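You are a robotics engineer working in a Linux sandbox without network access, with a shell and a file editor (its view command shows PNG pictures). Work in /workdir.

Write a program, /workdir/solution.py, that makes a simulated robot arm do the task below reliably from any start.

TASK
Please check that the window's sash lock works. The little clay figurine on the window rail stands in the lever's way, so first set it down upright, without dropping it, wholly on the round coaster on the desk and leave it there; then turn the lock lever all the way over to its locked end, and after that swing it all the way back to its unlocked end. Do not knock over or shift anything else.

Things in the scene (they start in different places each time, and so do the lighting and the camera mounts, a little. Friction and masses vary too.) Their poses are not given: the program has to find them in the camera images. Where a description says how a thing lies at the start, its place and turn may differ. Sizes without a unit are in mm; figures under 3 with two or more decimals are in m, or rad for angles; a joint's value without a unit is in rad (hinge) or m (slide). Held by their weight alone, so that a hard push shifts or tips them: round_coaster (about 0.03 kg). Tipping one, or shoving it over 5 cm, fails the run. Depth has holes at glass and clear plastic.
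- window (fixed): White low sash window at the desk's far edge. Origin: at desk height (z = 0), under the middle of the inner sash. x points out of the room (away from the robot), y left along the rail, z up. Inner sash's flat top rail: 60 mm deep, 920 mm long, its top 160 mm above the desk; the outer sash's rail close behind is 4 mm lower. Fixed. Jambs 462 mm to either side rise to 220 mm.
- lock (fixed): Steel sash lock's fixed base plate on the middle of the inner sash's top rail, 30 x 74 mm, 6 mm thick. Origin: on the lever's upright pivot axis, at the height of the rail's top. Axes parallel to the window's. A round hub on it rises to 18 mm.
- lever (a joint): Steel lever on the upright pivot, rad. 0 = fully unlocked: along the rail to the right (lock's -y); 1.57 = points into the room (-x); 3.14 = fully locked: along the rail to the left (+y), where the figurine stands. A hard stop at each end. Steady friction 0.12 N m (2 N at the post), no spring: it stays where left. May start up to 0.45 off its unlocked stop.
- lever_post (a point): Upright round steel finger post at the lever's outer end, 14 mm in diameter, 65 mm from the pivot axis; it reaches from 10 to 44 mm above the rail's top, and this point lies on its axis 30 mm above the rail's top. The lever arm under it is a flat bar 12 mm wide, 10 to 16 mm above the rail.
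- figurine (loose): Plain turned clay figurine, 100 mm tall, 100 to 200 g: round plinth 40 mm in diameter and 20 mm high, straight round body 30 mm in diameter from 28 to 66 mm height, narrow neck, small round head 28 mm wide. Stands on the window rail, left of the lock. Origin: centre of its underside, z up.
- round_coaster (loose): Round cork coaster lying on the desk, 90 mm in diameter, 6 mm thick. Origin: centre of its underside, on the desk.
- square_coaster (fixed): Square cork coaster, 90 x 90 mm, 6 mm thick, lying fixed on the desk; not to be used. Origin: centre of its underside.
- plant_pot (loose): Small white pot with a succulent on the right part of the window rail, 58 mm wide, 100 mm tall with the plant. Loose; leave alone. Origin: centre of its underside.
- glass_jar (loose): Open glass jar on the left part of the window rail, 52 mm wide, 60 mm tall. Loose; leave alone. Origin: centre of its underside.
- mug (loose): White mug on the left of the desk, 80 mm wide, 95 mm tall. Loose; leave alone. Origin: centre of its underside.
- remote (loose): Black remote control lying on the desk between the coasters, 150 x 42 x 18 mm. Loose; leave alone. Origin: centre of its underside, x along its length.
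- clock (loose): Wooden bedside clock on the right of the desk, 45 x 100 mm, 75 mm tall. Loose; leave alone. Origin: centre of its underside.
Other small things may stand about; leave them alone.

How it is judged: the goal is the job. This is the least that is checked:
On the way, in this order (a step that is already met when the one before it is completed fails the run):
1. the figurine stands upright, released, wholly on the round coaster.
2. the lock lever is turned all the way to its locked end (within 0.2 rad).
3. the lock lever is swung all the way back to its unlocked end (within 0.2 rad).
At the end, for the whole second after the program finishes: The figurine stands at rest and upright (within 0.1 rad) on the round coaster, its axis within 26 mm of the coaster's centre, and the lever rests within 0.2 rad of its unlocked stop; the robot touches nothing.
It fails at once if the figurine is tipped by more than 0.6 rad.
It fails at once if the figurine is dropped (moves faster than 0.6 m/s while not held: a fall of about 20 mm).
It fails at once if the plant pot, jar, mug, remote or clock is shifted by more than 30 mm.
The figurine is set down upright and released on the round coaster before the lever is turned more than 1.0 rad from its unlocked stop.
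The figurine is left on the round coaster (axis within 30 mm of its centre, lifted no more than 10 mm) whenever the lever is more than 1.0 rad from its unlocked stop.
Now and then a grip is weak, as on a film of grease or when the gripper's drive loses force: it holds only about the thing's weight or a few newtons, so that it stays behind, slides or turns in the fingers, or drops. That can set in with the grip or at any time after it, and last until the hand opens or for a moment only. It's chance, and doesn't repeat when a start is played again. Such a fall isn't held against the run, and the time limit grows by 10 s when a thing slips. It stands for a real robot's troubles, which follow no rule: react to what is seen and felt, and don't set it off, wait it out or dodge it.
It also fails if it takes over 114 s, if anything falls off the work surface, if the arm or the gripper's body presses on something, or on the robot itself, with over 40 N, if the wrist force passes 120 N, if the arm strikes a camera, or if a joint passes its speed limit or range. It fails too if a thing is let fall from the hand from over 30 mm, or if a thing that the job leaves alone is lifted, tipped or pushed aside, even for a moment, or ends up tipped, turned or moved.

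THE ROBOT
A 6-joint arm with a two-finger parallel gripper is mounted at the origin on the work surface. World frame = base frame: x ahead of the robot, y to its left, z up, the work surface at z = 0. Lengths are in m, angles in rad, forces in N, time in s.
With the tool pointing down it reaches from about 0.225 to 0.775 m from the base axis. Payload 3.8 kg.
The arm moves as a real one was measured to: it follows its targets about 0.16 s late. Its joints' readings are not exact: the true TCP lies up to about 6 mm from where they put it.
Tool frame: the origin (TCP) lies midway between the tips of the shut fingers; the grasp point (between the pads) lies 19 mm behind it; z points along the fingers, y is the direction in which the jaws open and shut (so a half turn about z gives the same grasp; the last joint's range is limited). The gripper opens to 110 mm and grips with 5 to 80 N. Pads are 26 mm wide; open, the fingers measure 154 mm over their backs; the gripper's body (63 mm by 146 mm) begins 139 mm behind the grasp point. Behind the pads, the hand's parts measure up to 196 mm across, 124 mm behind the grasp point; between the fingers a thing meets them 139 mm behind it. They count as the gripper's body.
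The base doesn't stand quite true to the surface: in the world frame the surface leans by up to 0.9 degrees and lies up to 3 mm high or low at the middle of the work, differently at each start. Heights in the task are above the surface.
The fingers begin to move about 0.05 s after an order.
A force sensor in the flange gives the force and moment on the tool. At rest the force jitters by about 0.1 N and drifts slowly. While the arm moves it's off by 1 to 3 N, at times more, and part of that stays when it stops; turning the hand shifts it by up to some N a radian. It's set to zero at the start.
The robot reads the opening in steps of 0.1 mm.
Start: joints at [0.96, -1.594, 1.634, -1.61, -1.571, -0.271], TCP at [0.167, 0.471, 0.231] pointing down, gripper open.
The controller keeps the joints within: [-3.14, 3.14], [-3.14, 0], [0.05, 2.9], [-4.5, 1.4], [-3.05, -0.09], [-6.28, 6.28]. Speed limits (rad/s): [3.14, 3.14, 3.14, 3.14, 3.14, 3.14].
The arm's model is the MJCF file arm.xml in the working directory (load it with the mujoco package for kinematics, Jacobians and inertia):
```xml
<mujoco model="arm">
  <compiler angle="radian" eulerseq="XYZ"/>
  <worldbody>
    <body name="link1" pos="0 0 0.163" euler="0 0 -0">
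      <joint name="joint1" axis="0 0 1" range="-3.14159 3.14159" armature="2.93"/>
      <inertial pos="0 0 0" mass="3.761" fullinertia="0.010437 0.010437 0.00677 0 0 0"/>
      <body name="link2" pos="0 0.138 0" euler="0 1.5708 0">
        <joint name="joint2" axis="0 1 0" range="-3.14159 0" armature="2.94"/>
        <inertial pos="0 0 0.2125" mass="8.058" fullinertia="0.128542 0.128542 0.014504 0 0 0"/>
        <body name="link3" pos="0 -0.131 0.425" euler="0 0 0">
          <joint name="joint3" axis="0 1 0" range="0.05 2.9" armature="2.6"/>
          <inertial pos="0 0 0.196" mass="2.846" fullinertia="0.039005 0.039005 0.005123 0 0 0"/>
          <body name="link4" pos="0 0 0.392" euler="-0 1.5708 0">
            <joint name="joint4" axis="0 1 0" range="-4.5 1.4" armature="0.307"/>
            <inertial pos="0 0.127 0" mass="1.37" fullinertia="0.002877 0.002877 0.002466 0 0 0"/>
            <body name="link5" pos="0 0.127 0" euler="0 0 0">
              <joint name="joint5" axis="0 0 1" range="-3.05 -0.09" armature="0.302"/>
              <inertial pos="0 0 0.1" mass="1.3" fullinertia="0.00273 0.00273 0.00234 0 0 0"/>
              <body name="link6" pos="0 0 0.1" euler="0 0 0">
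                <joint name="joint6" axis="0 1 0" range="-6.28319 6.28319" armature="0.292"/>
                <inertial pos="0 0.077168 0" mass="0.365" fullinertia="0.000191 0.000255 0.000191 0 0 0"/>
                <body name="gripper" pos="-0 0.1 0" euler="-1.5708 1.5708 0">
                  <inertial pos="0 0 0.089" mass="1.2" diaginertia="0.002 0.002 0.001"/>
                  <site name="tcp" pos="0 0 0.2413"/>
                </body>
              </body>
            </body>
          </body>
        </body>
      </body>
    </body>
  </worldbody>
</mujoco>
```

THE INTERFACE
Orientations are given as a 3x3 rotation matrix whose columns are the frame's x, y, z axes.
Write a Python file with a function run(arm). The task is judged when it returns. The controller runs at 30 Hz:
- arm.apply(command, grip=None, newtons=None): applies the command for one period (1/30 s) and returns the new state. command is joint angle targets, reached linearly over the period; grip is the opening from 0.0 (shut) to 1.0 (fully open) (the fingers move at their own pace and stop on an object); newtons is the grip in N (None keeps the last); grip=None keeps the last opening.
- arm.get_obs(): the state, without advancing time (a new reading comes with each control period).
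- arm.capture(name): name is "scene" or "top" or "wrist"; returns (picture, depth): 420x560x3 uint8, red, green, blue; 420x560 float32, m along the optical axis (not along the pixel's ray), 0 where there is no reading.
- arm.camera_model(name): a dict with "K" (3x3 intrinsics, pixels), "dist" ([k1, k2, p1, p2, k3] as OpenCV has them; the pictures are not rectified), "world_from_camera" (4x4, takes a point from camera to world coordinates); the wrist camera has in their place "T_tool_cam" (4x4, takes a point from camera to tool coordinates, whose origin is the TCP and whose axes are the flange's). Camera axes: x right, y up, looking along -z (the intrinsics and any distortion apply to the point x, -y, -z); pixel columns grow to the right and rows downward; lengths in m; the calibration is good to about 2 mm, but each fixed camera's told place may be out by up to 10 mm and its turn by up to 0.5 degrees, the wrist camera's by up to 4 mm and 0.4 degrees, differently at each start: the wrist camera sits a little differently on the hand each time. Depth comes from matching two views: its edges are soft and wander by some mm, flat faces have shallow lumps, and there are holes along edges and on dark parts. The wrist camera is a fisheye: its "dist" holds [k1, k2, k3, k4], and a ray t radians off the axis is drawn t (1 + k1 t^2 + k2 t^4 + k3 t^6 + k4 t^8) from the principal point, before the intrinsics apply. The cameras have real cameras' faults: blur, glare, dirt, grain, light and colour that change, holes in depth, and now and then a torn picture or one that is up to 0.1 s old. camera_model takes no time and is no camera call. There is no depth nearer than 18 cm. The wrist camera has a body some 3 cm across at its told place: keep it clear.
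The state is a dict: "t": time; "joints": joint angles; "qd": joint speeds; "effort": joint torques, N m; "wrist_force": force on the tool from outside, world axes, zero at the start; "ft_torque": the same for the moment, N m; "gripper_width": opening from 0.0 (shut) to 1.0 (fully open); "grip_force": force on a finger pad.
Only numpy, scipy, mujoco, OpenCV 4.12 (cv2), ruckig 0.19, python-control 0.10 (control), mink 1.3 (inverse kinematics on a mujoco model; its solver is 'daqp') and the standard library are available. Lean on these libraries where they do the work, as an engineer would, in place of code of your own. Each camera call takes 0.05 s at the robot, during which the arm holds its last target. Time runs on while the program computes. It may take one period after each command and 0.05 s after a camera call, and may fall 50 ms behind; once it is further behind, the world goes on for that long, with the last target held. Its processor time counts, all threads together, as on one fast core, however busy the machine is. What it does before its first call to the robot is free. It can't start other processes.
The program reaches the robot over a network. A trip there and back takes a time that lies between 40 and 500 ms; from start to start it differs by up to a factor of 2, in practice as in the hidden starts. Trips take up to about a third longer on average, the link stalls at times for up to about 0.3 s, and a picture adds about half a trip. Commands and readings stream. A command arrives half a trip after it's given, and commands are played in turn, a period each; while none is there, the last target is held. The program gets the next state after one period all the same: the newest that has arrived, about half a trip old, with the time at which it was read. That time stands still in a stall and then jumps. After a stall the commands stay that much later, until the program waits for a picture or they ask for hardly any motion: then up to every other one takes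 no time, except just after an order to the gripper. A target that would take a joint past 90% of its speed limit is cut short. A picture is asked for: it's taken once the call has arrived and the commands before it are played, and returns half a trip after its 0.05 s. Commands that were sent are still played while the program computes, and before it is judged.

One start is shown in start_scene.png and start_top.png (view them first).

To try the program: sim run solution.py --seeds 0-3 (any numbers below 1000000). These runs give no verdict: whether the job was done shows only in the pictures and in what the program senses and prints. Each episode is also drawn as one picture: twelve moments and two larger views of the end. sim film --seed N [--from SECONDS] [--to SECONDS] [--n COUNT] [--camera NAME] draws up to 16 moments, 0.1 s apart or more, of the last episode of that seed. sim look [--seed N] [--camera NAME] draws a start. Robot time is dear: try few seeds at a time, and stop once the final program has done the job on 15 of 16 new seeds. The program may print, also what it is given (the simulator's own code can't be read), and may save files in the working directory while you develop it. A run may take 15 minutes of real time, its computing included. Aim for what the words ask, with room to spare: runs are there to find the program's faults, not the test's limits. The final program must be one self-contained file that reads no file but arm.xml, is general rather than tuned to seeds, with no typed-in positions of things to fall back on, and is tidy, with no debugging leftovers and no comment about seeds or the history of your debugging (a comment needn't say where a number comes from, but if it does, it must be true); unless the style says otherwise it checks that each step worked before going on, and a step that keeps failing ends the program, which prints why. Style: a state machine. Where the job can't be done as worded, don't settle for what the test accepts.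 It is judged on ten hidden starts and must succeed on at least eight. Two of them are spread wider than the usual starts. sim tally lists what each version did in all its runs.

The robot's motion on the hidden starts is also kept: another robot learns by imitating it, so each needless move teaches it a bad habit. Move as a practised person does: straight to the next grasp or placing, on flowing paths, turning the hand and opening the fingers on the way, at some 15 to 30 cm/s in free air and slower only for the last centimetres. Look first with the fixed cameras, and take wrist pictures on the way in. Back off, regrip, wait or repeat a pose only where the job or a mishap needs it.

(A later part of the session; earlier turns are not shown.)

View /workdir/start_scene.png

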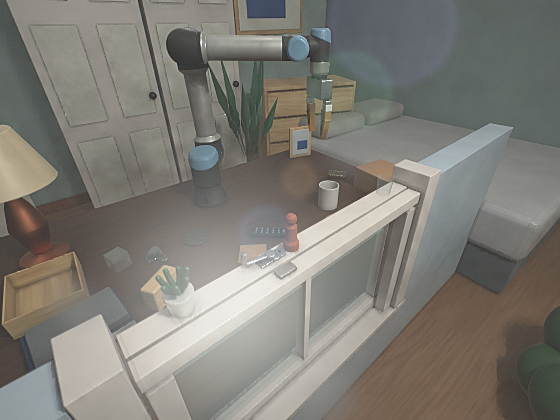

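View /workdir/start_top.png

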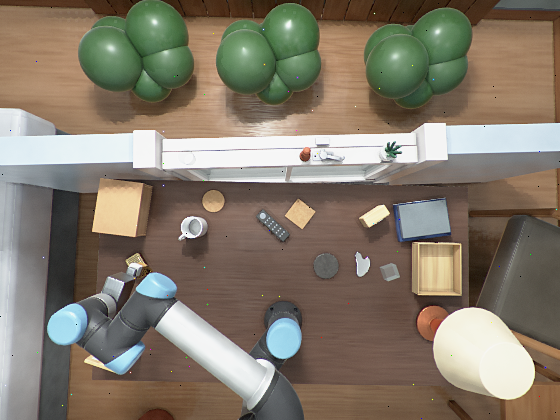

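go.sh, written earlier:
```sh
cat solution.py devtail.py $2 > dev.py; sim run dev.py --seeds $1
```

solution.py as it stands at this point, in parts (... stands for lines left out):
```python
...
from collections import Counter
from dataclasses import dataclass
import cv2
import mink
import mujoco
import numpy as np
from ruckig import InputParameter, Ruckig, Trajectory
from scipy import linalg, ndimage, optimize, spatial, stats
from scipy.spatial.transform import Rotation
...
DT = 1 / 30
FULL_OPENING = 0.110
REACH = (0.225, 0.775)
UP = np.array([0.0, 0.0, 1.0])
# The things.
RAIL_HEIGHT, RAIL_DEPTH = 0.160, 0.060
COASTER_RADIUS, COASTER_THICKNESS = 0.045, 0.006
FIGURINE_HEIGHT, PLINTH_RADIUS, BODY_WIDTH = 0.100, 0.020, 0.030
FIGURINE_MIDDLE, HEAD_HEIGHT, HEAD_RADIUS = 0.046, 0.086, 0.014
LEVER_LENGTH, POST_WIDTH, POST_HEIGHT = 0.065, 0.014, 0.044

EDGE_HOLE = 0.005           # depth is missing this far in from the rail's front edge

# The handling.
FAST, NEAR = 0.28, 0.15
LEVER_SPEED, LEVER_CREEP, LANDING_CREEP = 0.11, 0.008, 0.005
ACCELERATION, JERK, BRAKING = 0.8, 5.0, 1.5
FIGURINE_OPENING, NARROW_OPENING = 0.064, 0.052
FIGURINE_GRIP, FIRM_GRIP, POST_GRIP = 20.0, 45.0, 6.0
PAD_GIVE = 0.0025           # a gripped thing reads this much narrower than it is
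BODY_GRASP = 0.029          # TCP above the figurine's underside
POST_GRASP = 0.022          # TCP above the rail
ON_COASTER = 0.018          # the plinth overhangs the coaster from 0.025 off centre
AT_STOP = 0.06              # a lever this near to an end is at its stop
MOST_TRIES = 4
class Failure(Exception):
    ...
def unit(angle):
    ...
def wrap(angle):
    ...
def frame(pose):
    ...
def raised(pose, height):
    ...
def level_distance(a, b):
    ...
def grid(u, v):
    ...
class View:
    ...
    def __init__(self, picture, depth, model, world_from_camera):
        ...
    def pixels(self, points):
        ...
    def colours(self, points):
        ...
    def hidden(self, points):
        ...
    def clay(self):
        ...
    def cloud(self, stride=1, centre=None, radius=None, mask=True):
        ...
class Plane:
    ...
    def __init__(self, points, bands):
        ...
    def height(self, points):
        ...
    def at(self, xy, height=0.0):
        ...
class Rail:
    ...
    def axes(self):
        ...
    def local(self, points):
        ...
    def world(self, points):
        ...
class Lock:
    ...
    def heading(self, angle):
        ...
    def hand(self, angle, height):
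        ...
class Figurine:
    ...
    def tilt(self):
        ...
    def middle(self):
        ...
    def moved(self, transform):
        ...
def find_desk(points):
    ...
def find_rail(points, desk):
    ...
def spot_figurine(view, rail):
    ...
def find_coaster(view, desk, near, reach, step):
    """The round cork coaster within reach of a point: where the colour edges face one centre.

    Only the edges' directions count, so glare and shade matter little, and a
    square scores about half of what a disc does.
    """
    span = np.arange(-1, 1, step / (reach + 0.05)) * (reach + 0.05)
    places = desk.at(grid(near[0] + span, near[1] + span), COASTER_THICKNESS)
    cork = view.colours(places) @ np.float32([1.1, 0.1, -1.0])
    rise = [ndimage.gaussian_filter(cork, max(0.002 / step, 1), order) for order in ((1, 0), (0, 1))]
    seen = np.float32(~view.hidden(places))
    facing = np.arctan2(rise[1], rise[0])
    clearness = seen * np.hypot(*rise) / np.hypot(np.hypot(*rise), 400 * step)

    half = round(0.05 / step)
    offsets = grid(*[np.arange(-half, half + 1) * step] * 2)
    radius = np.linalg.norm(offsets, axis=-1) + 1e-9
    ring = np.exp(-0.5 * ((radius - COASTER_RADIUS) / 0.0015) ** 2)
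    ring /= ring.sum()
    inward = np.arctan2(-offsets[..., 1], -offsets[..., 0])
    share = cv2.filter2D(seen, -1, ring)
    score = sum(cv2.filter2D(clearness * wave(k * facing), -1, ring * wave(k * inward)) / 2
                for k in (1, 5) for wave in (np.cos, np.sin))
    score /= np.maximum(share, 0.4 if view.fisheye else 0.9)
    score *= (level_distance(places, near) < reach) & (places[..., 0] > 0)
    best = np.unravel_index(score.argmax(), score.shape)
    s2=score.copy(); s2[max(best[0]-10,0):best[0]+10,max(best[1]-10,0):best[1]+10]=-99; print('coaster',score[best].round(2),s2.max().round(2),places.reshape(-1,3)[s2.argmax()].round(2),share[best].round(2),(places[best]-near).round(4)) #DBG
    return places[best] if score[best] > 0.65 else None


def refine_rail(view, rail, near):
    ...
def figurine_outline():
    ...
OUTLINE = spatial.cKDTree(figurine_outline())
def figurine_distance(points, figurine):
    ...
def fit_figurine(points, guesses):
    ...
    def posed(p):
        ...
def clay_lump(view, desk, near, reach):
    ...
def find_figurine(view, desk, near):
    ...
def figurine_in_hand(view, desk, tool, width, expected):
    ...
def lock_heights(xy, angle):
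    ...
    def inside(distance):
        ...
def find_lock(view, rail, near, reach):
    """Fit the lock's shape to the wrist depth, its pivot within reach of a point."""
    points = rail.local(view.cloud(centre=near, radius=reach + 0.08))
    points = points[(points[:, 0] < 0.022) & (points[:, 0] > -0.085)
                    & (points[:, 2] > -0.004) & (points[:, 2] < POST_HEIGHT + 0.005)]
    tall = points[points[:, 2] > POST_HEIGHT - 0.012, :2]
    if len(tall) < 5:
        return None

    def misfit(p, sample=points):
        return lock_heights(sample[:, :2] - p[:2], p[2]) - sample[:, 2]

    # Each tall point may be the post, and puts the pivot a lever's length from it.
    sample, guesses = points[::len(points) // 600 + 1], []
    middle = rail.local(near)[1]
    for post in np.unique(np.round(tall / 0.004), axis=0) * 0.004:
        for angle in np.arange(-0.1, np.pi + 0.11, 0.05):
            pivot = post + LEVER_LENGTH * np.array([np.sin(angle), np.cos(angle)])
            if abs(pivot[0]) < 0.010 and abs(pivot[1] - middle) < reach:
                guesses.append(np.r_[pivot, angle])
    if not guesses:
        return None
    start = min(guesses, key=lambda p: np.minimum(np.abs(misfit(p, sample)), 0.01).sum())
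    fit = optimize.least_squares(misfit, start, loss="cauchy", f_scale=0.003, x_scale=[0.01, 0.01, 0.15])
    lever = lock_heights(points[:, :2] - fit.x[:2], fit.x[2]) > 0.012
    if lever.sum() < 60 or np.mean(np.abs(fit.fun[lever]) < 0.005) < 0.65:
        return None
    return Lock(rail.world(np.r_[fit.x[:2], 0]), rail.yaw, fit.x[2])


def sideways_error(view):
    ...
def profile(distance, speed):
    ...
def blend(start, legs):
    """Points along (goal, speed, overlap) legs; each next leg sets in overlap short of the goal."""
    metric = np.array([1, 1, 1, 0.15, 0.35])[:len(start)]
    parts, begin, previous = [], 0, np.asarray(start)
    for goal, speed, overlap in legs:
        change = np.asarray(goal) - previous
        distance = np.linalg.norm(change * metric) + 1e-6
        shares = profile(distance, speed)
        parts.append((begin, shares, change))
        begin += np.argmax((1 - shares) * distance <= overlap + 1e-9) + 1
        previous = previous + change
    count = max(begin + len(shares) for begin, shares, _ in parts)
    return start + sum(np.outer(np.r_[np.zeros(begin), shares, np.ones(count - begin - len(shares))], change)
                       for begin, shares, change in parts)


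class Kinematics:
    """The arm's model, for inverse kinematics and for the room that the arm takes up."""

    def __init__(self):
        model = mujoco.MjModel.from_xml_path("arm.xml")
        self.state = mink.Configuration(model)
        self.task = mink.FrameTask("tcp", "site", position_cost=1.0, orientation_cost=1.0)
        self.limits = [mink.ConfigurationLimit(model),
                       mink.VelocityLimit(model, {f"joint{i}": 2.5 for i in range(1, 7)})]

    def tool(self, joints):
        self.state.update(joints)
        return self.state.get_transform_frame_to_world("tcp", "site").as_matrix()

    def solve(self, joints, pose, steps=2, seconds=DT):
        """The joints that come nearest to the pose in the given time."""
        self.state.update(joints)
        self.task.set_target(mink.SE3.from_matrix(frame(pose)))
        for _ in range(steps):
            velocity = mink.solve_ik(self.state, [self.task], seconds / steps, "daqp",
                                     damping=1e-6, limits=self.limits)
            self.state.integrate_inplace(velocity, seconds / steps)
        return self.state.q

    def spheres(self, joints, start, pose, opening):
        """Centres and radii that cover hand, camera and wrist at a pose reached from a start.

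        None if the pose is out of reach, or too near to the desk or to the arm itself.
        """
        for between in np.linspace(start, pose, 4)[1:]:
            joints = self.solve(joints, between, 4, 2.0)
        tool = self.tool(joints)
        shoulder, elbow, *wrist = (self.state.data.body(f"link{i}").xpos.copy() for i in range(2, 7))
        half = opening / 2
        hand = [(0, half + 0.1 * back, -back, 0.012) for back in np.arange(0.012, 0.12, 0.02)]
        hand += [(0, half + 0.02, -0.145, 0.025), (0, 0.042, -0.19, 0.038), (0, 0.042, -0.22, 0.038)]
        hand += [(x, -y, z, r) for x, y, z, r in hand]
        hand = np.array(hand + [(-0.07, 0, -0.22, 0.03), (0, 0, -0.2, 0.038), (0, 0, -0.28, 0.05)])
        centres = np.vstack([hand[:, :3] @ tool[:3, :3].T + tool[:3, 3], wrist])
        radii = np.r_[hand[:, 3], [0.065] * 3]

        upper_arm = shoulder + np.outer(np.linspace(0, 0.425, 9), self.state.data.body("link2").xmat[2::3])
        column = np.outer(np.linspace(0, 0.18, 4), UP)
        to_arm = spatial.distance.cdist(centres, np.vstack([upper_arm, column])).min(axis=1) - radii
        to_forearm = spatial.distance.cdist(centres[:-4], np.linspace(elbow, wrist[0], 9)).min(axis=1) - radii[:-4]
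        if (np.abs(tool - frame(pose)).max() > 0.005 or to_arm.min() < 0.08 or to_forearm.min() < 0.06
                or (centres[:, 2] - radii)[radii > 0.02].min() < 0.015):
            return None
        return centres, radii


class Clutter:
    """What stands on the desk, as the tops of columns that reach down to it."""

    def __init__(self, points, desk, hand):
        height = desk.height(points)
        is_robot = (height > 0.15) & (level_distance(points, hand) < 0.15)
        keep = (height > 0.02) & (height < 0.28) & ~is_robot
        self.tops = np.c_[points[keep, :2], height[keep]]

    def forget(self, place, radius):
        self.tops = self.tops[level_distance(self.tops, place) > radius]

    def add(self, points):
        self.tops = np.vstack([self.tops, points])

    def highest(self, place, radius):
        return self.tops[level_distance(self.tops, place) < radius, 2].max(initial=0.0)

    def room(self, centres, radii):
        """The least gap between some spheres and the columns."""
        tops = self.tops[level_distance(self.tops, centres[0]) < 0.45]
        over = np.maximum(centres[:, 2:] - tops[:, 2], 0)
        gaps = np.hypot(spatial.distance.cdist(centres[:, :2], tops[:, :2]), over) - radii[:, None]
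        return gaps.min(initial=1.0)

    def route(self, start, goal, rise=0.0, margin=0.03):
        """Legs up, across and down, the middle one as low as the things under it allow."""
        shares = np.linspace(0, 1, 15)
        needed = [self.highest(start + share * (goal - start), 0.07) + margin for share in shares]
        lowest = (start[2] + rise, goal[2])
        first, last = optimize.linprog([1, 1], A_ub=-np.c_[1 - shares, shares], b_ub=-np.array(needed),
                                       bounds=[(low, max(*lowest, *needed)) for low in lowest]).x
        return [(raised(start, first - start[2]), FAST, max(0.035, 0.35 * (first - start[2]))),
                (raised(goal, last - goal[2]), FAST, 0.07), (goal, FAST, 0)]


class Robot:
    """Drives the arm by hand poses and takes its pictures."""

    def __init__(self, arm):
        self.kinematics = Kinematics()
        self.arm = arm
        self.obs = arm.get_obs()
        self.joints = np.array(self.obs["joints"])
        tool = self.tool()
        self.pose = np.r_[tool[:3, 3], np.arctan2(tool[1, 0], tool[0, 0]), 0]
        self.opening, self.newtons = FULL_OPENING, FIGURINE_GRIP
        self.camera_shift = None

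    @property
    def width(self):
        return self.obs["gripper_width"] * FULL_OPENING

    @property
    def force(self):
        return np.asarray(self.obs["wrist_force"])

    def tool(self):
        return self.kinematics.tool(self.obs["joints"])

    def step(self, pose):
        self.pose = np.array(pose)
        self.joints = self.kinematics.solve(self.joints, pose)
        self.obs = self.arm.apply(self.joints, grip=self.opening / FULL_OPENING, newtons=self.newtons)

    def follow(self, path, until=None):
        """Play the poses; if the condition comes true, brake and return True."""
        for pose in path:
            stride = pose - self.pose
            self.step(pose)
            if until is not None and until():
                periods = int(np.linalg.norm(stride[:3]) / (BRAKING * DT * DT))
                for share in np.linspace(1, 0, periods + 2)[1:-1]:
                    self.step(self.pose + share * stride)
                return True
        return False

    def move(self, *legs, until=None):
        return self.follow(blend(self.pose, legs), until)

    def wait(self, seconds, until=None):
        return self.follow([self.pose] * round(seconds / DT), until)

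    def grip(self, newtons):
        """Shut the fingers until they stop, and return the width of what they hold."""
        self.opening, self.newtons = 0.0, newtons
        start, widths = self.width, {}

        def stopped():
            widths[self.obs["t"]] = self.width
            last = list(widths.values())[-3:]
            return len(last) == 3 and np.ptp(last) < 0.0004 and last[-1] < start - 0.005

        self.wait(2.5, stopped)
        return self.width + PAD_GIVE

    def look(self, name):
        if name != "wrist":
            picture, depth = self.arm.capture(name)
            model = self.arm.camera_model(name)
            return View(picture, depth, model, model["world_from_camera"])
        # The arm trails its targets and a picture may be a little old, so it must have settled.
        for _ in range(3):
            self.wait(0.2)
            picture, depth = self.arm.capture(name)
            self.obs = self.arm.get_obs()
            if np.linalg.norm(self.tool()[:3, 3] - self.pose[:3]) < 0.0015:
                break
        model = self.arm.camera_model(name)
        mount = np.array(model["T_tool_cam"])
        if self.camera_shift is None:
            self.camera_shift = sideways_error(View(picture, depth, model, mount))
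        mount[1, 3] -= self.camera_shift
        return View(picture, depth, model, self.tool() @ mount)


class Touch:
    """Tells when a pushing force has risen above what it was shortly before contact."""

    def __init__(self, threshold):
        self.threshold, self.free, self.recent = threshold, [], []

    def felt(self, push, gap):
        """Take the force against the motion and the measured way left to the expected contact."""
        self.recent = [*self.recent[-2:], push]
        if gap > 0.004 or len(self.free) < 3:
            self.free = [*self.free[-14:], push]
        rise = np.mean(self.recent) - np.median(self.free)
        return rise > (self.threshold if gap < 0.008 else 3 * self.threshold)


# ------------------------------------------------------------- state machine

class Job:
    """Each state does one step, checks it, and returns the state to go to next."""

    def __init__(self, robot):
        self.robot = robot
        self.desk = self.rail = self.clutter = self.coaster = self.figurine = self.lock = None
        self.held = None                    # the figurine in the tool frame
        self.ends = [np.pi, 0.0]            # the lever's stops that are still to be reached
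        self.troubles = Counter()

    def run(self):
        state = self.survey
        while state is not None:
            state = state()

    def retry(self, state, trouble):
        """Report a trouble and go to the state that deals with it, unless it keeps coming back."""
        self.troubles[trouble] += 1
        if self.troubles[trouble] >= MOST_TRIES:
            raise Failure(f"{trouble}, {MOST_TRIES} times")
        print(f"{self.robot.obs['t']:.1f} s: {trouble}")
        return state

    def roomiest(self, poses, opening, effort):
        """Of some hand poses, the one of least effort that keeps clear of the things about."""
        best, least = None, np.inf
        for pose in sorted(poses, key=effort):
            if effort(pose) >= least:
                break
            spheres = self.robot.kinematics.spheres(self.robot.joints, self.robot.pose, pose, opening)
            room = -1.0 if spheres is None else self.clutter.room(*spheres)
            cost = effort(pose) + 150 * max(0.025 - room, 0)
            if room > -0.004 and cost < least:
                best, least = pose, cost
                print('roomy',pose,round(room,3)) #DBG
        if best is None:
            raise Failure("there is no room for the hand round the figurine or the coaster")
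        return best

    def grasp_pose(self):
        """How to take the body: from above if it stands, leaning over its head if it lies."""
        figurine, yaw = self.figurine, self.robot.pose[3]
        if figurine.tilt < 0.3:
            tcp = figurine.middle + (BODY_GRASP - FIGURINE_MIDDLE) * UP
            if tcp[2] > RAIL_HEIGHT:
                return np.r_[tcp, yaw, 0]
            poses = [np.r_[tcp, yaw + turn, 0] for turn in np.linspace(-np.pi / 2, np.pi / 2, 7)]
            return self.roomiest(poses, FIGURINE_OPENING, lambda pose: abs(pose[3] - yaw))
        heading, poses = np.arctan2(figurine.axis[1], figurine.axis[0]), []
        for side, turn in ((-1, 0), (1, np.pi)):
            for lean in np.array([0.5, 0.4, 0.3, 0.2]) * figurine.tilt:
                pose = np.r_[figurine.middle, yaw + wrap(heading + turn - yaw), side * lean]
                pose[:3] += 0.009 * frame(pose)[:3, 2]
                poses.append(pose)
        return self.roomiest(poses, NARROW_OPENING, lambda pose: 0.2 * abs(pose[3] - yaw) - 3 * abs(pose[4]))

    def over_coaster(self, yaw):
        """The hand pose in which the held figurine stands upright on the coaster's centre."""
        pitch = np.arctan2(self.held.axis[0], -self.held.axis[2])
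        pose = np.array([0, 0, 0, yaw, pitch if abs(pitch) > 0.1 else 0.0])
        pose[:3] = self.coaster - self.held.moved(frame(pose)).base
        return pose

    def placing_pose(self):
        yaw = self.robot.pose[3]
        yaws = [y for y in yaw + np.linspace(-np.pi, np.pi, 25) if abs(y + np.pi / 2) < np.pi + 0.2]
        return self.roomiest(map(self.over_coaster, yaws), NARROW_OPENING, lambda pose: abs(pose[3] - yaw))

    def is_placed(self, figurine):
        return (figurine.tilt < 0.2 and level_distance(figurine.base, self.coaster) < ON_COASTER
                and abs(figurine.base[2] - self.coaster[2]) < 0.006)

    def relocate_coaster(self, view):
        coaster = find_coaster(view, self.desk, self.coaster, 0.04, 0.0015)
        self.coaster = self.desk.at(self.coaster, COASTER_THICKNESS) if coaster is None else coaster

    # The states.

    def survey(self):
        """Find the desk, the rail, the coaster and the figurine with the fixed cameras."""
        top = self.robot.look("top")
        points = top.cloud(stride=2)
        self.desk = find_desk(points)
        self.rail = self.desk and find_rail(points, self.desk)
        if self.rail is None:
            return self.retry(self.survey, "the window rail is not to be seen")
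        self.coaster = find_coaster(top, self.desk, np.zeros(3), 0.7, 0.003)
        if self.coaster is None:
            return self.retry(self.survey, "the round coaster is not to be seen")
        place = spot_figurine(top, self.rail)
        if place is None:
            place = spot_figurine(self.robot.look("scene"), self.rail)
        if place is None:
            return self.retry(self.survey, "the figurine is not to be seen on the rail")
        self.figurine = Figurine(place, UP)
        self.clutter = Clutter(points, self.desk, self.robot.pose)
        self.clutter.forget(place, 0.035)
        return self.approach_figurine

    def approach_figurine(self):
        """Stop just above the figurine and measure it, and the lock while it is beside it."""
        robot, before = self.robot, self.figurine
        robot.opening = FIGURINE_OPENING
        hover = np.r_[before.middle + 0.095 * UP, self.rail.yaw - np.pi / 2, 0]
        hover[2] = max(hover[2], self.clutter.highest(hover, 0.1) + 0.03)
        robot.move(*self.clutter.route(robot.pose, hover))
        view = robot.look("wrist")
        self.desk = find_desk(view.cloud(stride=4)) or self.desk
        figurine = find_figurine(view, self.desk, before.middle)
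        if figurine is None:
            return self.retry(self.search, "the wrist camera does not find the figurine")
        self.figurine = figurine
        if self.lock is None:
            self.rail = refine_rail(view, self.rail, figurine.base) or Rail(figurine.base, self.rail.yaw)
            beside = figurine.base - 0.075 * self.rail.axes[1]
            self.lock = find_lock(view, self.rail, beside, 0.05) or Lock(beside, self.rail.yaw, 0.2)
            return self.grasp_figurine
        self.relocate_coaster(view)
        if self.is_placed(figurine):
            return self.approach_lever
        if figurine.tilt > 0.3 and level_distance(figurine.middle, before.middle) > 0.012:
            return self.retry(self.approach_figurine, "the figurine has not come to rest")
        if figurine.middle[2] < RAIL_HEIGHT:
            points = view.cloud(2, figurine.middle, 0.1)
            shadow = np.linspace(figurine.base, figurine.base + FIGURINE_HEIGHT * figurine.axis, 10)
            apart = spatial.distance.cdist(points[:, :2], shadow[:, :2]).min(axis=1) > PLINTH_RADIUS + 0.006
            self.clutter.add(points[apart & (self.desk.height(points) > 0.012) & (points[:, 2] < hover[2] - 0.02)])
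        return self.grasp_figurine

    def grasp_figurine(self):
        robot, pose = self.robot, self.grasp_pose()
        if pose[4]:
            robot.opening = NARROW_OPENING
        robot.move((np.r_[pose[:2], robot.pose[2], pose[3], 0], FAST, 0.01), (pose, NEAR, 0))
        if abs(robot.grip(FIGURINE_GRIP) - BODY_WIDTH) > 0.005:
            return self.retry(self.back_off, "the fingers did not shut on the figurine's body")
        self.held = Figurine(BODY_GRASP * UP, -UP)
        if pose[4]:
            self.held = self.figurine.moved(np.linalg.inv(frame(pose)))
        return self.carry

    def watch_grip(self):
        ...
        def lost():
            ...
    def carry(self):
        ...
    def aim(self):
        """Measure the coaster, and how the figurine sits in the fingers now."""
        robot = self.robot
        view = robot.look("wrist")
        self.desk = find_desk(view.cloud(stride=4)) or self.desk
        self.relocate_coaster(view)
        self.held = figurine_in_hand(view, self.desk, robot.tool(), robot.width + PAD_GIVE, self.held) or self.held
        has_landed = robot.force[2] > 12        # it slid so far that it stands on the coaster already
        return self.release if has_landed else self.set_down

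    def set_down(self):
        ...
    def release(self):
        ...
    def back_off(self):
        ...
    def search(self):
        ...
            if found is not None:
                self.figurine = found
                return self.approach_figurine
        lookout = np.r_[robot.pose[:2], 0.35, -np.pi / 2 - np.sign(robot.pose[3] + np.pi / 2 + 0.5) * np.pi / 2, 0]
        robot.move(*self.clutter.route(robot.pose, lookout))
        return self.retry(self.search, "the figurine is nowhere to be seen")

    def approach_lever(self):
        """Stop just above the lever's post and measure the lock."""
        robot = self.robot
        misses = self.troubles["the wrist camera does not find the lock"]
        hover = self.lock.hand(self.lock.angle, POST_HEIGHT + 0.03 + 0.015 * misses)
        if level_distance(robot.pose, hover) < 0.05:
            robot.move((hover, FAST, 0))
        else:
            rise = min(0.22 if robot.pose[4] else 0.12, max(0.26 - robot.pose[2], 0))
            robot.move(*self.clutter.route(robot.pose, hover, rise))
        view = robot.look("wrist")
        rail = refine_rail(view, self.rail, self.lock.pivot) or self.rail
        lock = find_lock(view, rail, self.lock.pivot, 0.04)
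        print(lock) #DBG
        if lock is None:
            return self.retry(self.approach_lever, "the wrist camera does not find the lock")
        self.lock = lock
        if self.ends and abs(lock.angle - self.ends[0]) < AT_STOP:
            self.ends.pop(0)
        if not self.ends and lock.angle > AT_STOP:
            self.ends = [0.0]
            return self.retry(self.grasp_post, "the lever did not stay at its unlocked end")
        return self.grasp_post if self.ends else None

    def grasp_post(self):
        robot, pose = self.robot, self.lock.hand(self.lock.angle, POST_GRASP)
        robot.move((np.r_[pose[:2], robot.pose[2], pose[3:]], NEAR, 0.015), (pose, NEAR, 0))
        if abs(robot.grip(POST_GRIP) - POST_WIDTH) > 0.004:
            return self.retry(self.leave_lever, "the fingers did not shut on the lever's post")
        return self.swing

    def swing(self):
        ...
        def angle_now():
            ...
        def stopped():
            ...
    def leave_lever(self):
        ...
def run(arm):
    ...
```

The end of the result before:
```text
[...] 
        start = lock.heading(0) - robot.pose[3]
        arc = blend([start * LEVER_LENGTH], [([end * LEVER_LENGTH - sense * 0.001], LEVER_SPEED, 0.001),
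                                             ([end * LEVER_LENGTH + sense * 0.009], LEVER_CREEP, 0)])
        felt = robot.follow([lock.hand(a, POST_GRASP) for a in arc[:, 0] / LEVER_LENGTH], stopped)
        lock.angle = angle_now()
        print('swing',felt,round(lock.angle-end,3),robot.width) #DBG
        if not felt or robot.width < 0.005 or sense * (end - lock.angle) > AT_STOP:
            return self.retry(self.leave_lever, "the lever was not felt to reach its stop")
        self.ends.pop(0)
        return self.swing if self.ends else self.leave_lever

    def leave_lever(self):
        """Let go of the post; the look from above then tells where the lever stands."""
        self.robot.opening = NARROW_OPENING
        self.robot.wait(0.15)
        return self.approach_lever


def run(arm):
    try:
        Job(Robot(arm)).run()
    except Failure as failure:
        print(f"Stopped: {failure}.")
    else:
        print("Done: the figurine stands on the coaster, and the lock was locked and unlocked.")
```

```bash
cd /workdir; python - <<'E'
exec(open('ed.py').read())
rep("(places[..., 0] > 0)","(places[..., 0] > 0.1)")
between("class Clutter","class Robot",'''class Clutter:
    """What stands on the desk, as the tops of columns that reach down to it."""

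    def __init__(self, points, desk, rail, hand, figurine):
        height = desk.height(points)
        is_robot = (height > 0.15) & (level_distance(points, hand) < 0.15)
        keep = (height > 0.02) & (height < 0.28) & ~is_robot & (level_distance(points, figurine) > 0.05)
        self.tops = np.c_[points[keep, :2], height[keep]]
        # Glass gives no depth, so the jar is taken to stand anywhere left of the figurine.
        left = rail.local(figurine)[1] + np.arange(0.06, 0.6, 0.01)
        self.jar = rail.world(np.array([(-RAIL_DEPTH / 2, y, JAR_HEIGHT) for y in left]))

    def add(self, points):
        self.tops = np.vstack([self.tops, points])

    def highest(self, place, radius):
        return self.tops[level_distance(self.tops, place) < radius, 2].max(initial=0.0)

    def room(self, centres, radii):
        """The least gap between some spheres and the columns."""
        tops = np.vstack([self.tops[level_distance(self.tops, centres[0]) < 0.45], self.jar])
        over = np.maximum(centres[:, 2:] - tops[:, 2], 0)
        return (np.hypot(spatial.distance.cdist(centres[:, :2], tops[:, :2]), over) - radii[:, None]).min()

    def route(self, start, goal, rise=0.0, margin=0.03, target_top=0.0):
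        """Legs up, across and down, the middle one as low as the things under it allow."""
        shares, radius = np.linspace(0, 1, 15), 0.07
        line = start + np.outer(shares, goal - start)
        needed = margin + np.array([max(self.highest(place, radius), UNSEEN_HEIGHT,
                                        target_top * (level_distance(place, goal) < radius)) for place in line])
        lowest = (start[2] + rise, goal[2])
        first, last = optimize.linprog([1, 1], A_ub=-np.c_[1 - shares, shares], b_ub=-needed,
                                       bounds=[(low, max(*lowest, *needed)) for low in lowest]).x
        return [(raised(start, first - start[2]), FAST, max(0.035, 0.35 * (first - start[2]))),
                (raised(goal, last - goal[2]), FAST, 0.07), (goal, FAST, 0)]


''')
rep("EDGE_HOLE = 0.005","JAR_HEIGHT = 0.060\nUNSEEN_HEIGHT = 0.070       # allowed anywhere on the desk for things that give no depth\nEDGE_HOLE = 0.005")
rep('''Clutter(points, self.desk, self.robot.pose)
        self.clutter.forget(place, 0.035)
''','''Clutter(points, self.desk, self.rail, self.robot.pose, place)
''')
rep('''        hover = np.r_[before.middle + 0.095 * UP, self.rail.yaw - np.pi / 2, 0]
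        hover[2] = max(hover[2], self.clutter.highest(hover, 0.1) + 0.03)
        robot.move(*self.clutter.route(robot.pose, hover))
''','''        top = before.middle[2] + FIGURINE_HEIGHT - FIGURINE_MIDDLE
        height = max(top + 0.04, self.clutter.highest(before.middle, 0.1) + 0.03)
        hover = np.r_[before.middle[:2], height, self.rail.yaw - np.pi / 2, 0]
        robot.move(*self.clutter.route(robot.pose, hover, target_top=top))
''')
between("        if figurine.middle[2] < RAIL_HEIGHT:","    def grasp_figurine",'''        if figurine.middle[2] < RAIL_HEIGHT:
            self.note_neighbours(view)
        return self.grasp_figurine

''')
rep('''    # The states.
''','''    def note_neighbours(self, view):
        """Add to the clutter what the wrist camera sees round a figurine that fell on the desk."""
        figurine = self.figurine
        points = view.cloud(2, figurine.middle, 0.1)
        axis = np.linspace(figurine.base, figurine.base + FIGURINE_HEIGHT * figurine.axis, 10)
        apart = spatial.distance.cdist(points[:, :2], axis[:, :2]).min(axis=1) > PLINTH_RADIUS + 0.006
        below_hand = points[:, 2] < self.robot.pose[2] - 0.02
        self.clutter.add(points[apart & below_hand & (self.desk.height(points) > 0.012)])

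    # The states.
''')
rep("self.clutter.route(robot.pose, hover, rise))","self.clutter.route(robot.pose, hover, rise, target_top=self.lock.pivot[2] + POST_HEIGHT))")
rep('''        self.held = figurine_in_hand(view, self.desk, robot.tool(), robot.width + PAD_GIVE, self.held) or self.held
        has_landed = robot.force[2] > 12        # it slid so far that it stands on the coaster already
        return self.release if has_landed else self.set_down
''','''        width = robot.width + PAD_GIVE
        self.held = figurine_in_hand(view, self.desk, robot.tool(), width, self.held) or self.held
        slid_onto_coaster = width < BODY_WIDTH - 0.001 and robot.force[2] > 12
        return self.release if slid_onto_coaster else self.set_down
''')
between("        lookout =","    def approach_lever",'''        trouble = "the figurine is nowhere to be seen"
        lookout = np.r_[robot.pose[:2], 0.35, -np.pi * (self.troubles[trouble] % 2), 0]
        robot.move(*self.clutter.route(robot.pose, lookout))
        return self.retry(self.search, trouble)

''')
rep('''        misses = self.troubles["the wrist camera does not find the lock"]
        hover = self.lock.hand(self.lock.angle, POST_HEIGHT + 0.03 + 0.015 * misses)
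''','''        trouble = "the wrist camera does not find the lock"
        hover = self.lock.hand(self.lock.angle, POST_HEIGHT + 0.03 + 0.015 * self.troubles[trouble])
''')
rep('''self.retry(self.approach_lever, "the wrist camera does not find the lock")''',"self.retry(self.approach_lever, trouble)")
rep("    def grasp_figurine(self):\n",'    def grasp_figurine(self):\n        """Go down round the body and shut the fingers on it."""\n')
rep("    def grasp_post(self):\n",'    def grasp_post(self):\n        """Take the post lightly, so that it can slide along the pads as it goes round."""\n')
rep("    lever = lock_heights(points[:, :2] - fit.x[:2], fit.x[2]) > 0.012\n","    lever = lock_heights(points[:, :2] - fit.x[:2], fit.x[2]) > 0.012\n    print('lockfit',lever.sum(),np.mean(np.abs(fit.fun[lever]) < 0.005).round(2),fit.x) #DBG\n")
save()
E
sh go.sh 100-107 | grep -v drawn
```

```text
seed 100: ran (23.57 s, 0.17 s of it while the program computed)
  peaks (forces smoothed over 0.04 s; joint_speed as a share of its limit): {'wrist_N': 29.02, 'joint_speed': 0.6}
  printed:
    coaster 0.91 0.43 [ 0.45 -0.12  0.01] 1.0 [0.453  0.123  0.0069]
    fit 151 0.89 [0.6322 0.0887 0.1593] [0.0142 0.0216 0.9997] 5
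    lockfit 317 0.89 [ 0.0011 -0.0575  0.1572]
    roomy [ 0.453   0.123   0.0359 -1.6308  0.    ] 0.065
    coaster 0.92 0.25 [0.44 0.16 0.01] 0.74 [ 0.006   0.0165 -0.0011]
    fit 168 0.92 [0.     0.0001 0.03  ] [-0.026   0.0104 -0.9996] 9
    landed True -0.0002 -0.0025
    fit 178 0.92 [0.0002 0.0003 0.027 ] [-0.0266  0.0037 -0.9996] 3
    coaster 0.85 0.19 [0.48 0.12 0.01] 0.58 [0. 0. 0.]
    placed [-0.0002 -0.0001  0.0004] 0.026881604579821746
    lockfit 569 0.92 [ 0.0016 -0.0005  0.1523]
    Lock(pivot=array([0.6278, 0.0308, 0.1594]), yaw=np.float64(-0.0704295451108742), angle=np.float64(0.15225472287119368))
    swing True 0.005 0.012229411764705883
    swing True -0.032 0.012229411764705883
    lockfit 572 0.92 [ 0.002   0.0002 -0.0035]
    Lock(pivot=array([0.6279, 0.031 , 0.1598]), yaw=np.float64(-0.06768724616413321), angle=np.float64(-0.0035272287189679874))
    Done: the figurine stands on the coaster, and the lock was locked and unlocked.
    rec 20 survey@0.0 approach_figurine@0.0 grasp_figurine@3.8 carry@5.6 aim@7.9 set_down@8.5 release@10.1 approach_lever@10.9 grasp_post@13.6 swing@14.9 swing@17.6 leave_lever@20.6 approach_lever@20.8
seed 101: ran (21.74 s, 0.17 s of it while the program computed)
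  peaks (forces smoothed over 0.04 s; joint_speed as a share of its limit): {'wrist_N': 21.58, 'joint_speed': 0.6}
  printed:
    coaster 0.96 0.39 [ 0.44 -0.18 -0.  ] 1.0 [ 0.429   0.135  -0.0041]
    fit 169 0.85 [0.6282 0.1573 0.1638] [-0.0231  0.0068  0.9997] 6
    lockfit 327 0.88 [ 0.0007 -0.0602  0.0553]
    roomy [ 0.429   0.135   0.0249 -1.5608  0.    ] 0.098
    coaster 0.94 0.18 [0.43 0.15 0.01] 0.62 [0.0015 0.003  0.0098]
    fit 168 0.92 [ 0.0005 -0.0004  0.0306] [-0.0244  0.0122 -0.9996] 8
    landed True -0.0001 -0.002
    fit 181 0.92 [0.0008 0.0002 0.0278] [-0.0242 -0.0005 -0.9997] 4
    coaster 0.88 0.15 [0.42 0.17 0.01] 0.58 [-0.0015  0.     -0.    ]
    placed [ 0.0008 -0.0004  0.0008] 0.02421562044093109
    lockfit 567 0.92 [ 0.002  -0.0006  0.0645]
    Lock(pivot=array([0.6264, 0.0966, 0.1645]), yaw=np.float64(0.01959355902839435), angle=np.float64(0.06454288929846719))
    swing True 0.0 0.012498190045248868
    swing True 0.006 0.012363800904977375
    lockfit 556 0.91 [0.0019 0.0001 0.0146]
    Lock(pivot=array([0.6261, 0.0966, 0.1647]), yaw=np.float64(0.016145841494072506), angle=np.float64(0.014632763883900366))
    Done: the figurine stands on the coaster, and the lock was locked and unlocked.
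    rec 18 survey@0.0 approach_figurine@0.0 grasp_figurine@3.5 carry@5.1 aim@7.4 set_down@7.9 release@9.3 approach_lever@9.9 grasp_post@12.5 swing@13.7 swing@16.3 leave_lever@18.9 approach_lever@19.1
seed 102: ran (22.27 s, 0.15 s of it while the program computed)
  peaks (forces smoothed over 0.04 s; joint_speed as a share of its limit): {'wrist_N': 21.14, 'joint_speed': 0.6}
  printed:
    coaster 0.95 0.39 [0.48 0.27 0.01] 1.0 [ 0.474  -0.072   0.0077]
    fit 140 0.92 [0.6038 0.0571 0.1559] [-0.0045 -0.002   1.    ] 5
    lockfit 304 0.77 [-0.     -0.0602  0.0814]
    roomy [ 0.474  -0.072   0.0367 -1.5858  0.    ] 0.035
    coaster 0.88 0.16 [ 0.44 -0.05  0.  ] 0.57 [-0.006  -0.003  -0.0075]
    fit 189 0.94 [-0.0002 -0.0003  0.0297] [-0.0023  0.0081 -1.    ] 7
    landed True -0.0004 -0.0025
    fit 181 0.96 [ 0.0001 -0.0007  0.0264] [-0.0013  0.0111 -0.9999] 4
    coaster 0.84 0.11 [ 0.48 -0.11  0.  ] 0.55 [0. 0. 0.]
    placed [ 0.0004 -0.0003  0.0008] 0.01112438582355931
    lockfit 550 0.92 [ 0.0025 -0.0002  0.0804]
    Lock(pivot=array([ 0.6006, -0.0033,  0.1559]), yaw=np.float64(-0.029758759206107634), angle=np.float64(0.08035311089098596))
    swing True -0.036 0.012632579185520363
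    swing True 0.012 0.012632579185520363
    lockfit 564 0.92 [ 0.0017 -0.0003  0.0001]
    Lock(pivot=array([ 0.5984, -0.0036,  0.1562]), yaw=np.float64(-0.026665915922292758), angle=np.float64(0.00013079729544370652))
    Done: the figurine stands on the coaster, and the lock was locked and unlocked.
    rec 17 survey@0.0 approach_figurine@0.0 grasp_figurine@3.7 carry@5.4 aim@7.8 set_down@8.3 release@9.9 approach_lever@10.6 grasp_post@13.0 swing@14.3 swing@16.7 leave_lever@19.4 approach_lever@19.5
seed 103: ran (23.6 s, 0.24 s of it while the program computed)
  peaks (forces smoothed over 0.04 s; joint_speed as a share of its limit): {'wrist_N': 23.13, 'joint_speed': 0.6}
  printed:
    coaster 0.97 0.41 [ 0.64 -0.09  0.  ] 1.0 [ 0.432  -0.27    0.0004]
    fit 155 0.93 [ 0.6085 -0.0748  0.1601] [-0.0113  0.0075  0.9999] 5
    lockfit 276 0.88 [ 0.0004 -0.0649  0.4637]
    roomy [ 0.432  -0.27    0.0294 -1.5108  0.    ] 0.065
    coaster 0.95 0.12 [ 0.44 -0.24  0.  ] 0.47 [ 0.0015 -0.021   0.0039]
    fit 174 0.93 [-0.     -0.0005  0.0301] [-0.0046  0.0038 -1.    ] 7
    landed True -0.001 -0.0032
    fit 184 0.92 [ 0.0002 -0.0009  0.027 ] [ 0.0007  0.0215 -0.9998] 4
    coaster 0.89 0.06 [ 0.42 -0.31  0.  ] 0.59 [ 0.      0.0015 -0.    ]
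    placed [ 0.0005 -0.0017 -0.    ] 0.02155766133345916
    lockfit 556 0.92 [0.002  0.0012 0.4441]
    Lock(pivot=array([ 0.6105, -0.1386,  0.1611]), yaw=np.float64(0.04732554708994117), angle=np.float64(0.44413139287671416))
    swing True -0.009 0.012363800904977375
    swing True 0.001 0.012095022624434388
    lockfit 556 0.96 [0.0022 0.     0.014 ]
    Lock(pivot=array([ 0.6111, -0.1385,  0.1614]), yaw=np.float64(0.045765398189310885), angle=np.float64(0.014010527190418488))
    Done: the figurine stands on the coaster, and the lock was locked and unlocked.
    rec 19 survey@0.0 approach_figurine@0.0 grasp_figurine@4.0 carry@5.9 aim@8.6 set_down@9.2 release@10.8 approach_lever@11.5 grasp_post@14.1 swing@15.3 swing@17.7 leave_lever@20.6 approach_lever@20.7
seed 104: ran (25.59 s, 0.2 s of it while the program computed)
  peaks (forces smoothed over 0.04 s; joint_speed as a share of its limit): {'wrist_N': 25.19, 'joint_speed': 0.6}
  printed:
    coaster 0.96 0.46 [ 0.41 -0.17  0.  ] 1.0 [0.423  0.246  0.0042]
    fit 170 0.85 [ 0.6156 -0.048   0.1613] [ 0.0047 -0.0055  1.    ] 6
    lockfit 312 0.83 [ 0.0006 -0.0727  0.2086]
    roomy [ 0.423   0.246   0.0332 -1.5608  0.    ] 0.061
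    coaster 0.92 0.26 [0.44 0.23 0.01] 0.62 [0.0135 0.     0.0057]
    fit 172 0.92 [-0.0012 -0.0007  0.0309] [ 0.0017  0.006  -1.    ] 7
    landed True -0.0012 -0.0037
    fit 184 0.92 [-0.0013 -0.0004  0.0278] [ 0.0079 -0.0113 -0.9999] 3
    coaster 0.85 0.13 [0.41 0.27 0.01] 0.53 [0. 0. 0.]
    placed [-0.0003  0.0001 -0.0005] 0.013768825393210029
    lockfit 563 0.92 [ 0.0014 -0.0025  0.2076]
    Lock(pivot=array([ 0.6143, -0.1232,  0.1609]), yaw=np.float64(0.014203489780873699), angle=np.float64(0.20761971035166613))
    swing True 0.001 0.012363800904977375
    swing True -0.011 0.012229411764705883
    lockfit 575 0.93 [ 0.002   0.0006 -0.004 ]
    Lock(pivot=array([ 0.6146, -0.1226,  0.1615]), yaw=np.float64(0.013314193561461487), angle=np.float64(-0.004029419274599337))
    Done: the figurine stands on the coaster, and the lock was locked and unlocked.
    rec 22 survey@0.0 approach_figurine@0.0 grasp_figurine@4.1 carry@5.8 aim@8.6 set_down@9.3 release@11.1 approach_lever@11.9 grasp_post@15.5 swing@16.9 swing@19.5 leave_lever@22.5 approach_lever@22.6
seed 105: ran (25.64 s, 0.09 s of it while the program computed)
  peaks (forces smoothed over 0.04 s; joint_speed as a share of its limit): {'wrist_N': 29.11, 'joint_speed': 0.6}
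  printed:
    coaster 0.98 0.4 [ 0.47 -0.16  0.01] 1.0 [0.387  0.324  0.0085]
    fit 163 0.9 [0.6184 0.0304 0.1646] [ 0.013  -0.0001  0.9999] 6
    lockfit 309 0.88 [-0.0002 -0.0615  0.0967]
    roomy [ 0.387   0.324   0.0375 -1.5658  0.    ] 0.081
    coaster 0.94 0.27 [0.41 0.33 0.01] 0.54 [-0.0135 -0.0075  0.0034]
    fit 178 0.88 [0.0001 0.     0.0304] [-0.001   0.0237 -0.9997] 6
    landed True -0.0013 -0.0038
    fit 187 0.9 [0.0006 0.0009 0.0264] [-0.0018  0.0142 -0.9999] 5
    coaster 0.79 0.22 [0.41 0.32 0.01] 0.57 [ 0.     -0.0015 -0.    ]
    placed [-0.0009  0.0009  0.0001] 0.014281837399469739
    lockfit 561 0.94 [ 0.0023 -0.0002  0.0577]
    Lock(pivot=array([ 0.6182, -0.0313,  0.1655]), yaw=np.float64(0.005263125862228808), angle=np.float64(0.05769748485659134))
    swing True 0.027 0.012229411764705883
    swing True -0.02 0.011960633484162896
    lockfit 569 0.93 [ 0.0023 -0.0001  0.0018]
    Lock(pivot=array([ 0.6178, -0.0314,  0.1665]), yaw=np.float64(0.004206758178385994), angle=np.float64(0.0017958037376895799))
    Done: the figurine stands on the coaster, and the lock was locked and unlocked.
    rec 23 survey@0.0 approach_figurine@0.0 grasp_figurine@3.9 carry@5.7 aim@8.6 set_down@9.2 release@11.0 approach_lever@11.9 grasp_post@15.5 swing@16.8 swing@19.7 leave_lever@22.7 approach_lever@22.7
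seed 106: ran (28.2 s, 0.15 s of it while the program computed)
  peaks (forces smoothed over 0.04 s; joint_speed as a share of its limit): {'wrist_N': 21.11, 'joint_speed': 0.6}
  printed:
    coaster 0.98 0.39 [ 0.4  -0.28  0.  ] 1.0 [0.453  0.093  0.0068]
    fit 149 0.87 [ 0.6287 -0.0905  0.1648] [-0.0159 -0.0047  0.9999] 5
    lockfit 313 0.87 [ 0.0015 -0.0577  0.3144]
    roomy [ 0.453   0.093   0.0358 -1.5808  0.    ] 0.059
    7.0 s: the figurine slipped out of the fingers
    fit 150 0.89 [ 0.6287 -0.0896  0.1648] [-0.0373 -0.0103  0.9993] 8
    coaster 0.96 0.22 [0.47 0.07 0.01] 1.0 [0.     0.012  0.0045]
    roomy [ 0.453   0.105   0.0403 -1.5743  0.    ] 0.059
    coaster 0.94 0.22 [0.48 0.14 0.01] 0.58 [ 0.     -0.003  -0.0013]
    fit 172 0.94 [-0.0004  0.0007  0.0307] [ 0.0062  0.0037 -1.    ] 5
    landed True -0.001 -0.003
    fit 192 0.89 [-0.0001 -0.0004  0.0277] [ 0.0092  0.031  -0.9995] 4
    coaster 0.88 0.29 [0.47 0.07 0.01] 0.57 [0. 0. 0.]
    placed [ 0.0011 -0.0003  0.    ] 0.03238089356926562
    lockfit 530 0.93 [0.0019 0.0002 0.3234]
    Lock(pivot=array([ 0.6303, -0.148 ,  0.165 ]), yaw=np.float64(-0.0026773186992829646), angle=np.float64(0.3234454520012881))
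    swing True 0.007 0.011960633484162896
    swing True -0.008 0.011826244343891403
    lockfit 567 0.91 [0.0019 0.0012 0.0169]
    Lock(pivot=array([ 0.6294, -0.1468,  0.1661]), yaw=np.float64(-0.007688371655980954), angle=np.float64(0.016874456405976058))
    Done: the figurine stands on the coaster, and the lock was locked and unlocked.
    rec 24 survey@0.0 approach_figurine@0.0 grasp_figurine@4.2 carry@6.0 approach_figurine@7.0 grasp_figurine@8.3 carry@9.9 aim@12.5 set_down@13.1 release@14.7 approach_lever@15.4 grasp_post@18.5 swing@19.8 swing@22.4 leave_lever@25.3 approach_lever@25.4
seed 107: ran (22.3 s, 0.15 s of it while the program computed)
  peaks (forces smoothed over 0.04 s; joint_speed as a share of its limit): {'wrist_N': 18.64, 'joint_speed': 0.6}
  printed:
    coaster 0.95 0.45 [ 0.33  0.32 -0.01] 1.0 [ 0.444  -0.144  -0.0009]
    fit 159 0.87 [ 0.6182 -0.0464  0.1587] [0.0046 0.0059 1.    ] 4
    lockfit 323 0.89 [ 0.0012 -0.0729  0.0988]
    roomy [ 0.444  -0.144   0.0281 -1.5458  0.    ] 0.079
    coaster 0.9 0.19 [ 0.43 -0.17  0.01] 0.67 [0.003  0.012  0.0064]
    fit 177 0.9 [0.     0.0006 0.0299] [-0.0213 -0.0218 -0.9995] 6
    landed True -0.0006 -0.0023
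    fit 183 0.92 [ 0.0001 -0.0003  0.0272] [-0.0073 -0.0047 -1.    ] 5
    coaster 0.81 0.27 [ 0.47 -0.17  0.01] 0.52 [ 0.  0. -0.]
    placed [0.0009 0.     0.0003] 0.008660871756867862
    lockfit 571 0.96 [0.0021 0.0012 0.0816]
    Lock(pivot=array([ 0.6233, -0.118 ,  0.1592]), yaw=np.float64(0.03744862277397158), angle=np.float64(0.08162887453273204))
    swing True 0.013 0.012229411764705883
    swing True -0.014 0.012363800904977375
    lockfit 565 0.93 [0.0023 0.0002 0.0016]
    Lock(pivot=array([ 0.6231, -0.1178,  0.1596]), yaw=np.float64(0.03918423319417749), angle=np.float64(0.0015664602373851885))
    Done: the figurine stands on the coaster, and the lock was locked and unlocked.
    rec 21 survey@0.0 approach_figurine@0.0 grasp_figurine@4.0 carry@5.6 aim@8.0 set_down@8.5 release@9.9 approach_lever@10.5 grasp_post@12.9 swing@14.1 swing@16.8 leave_lever@19.6 approach_lever@19.7
8 run
```

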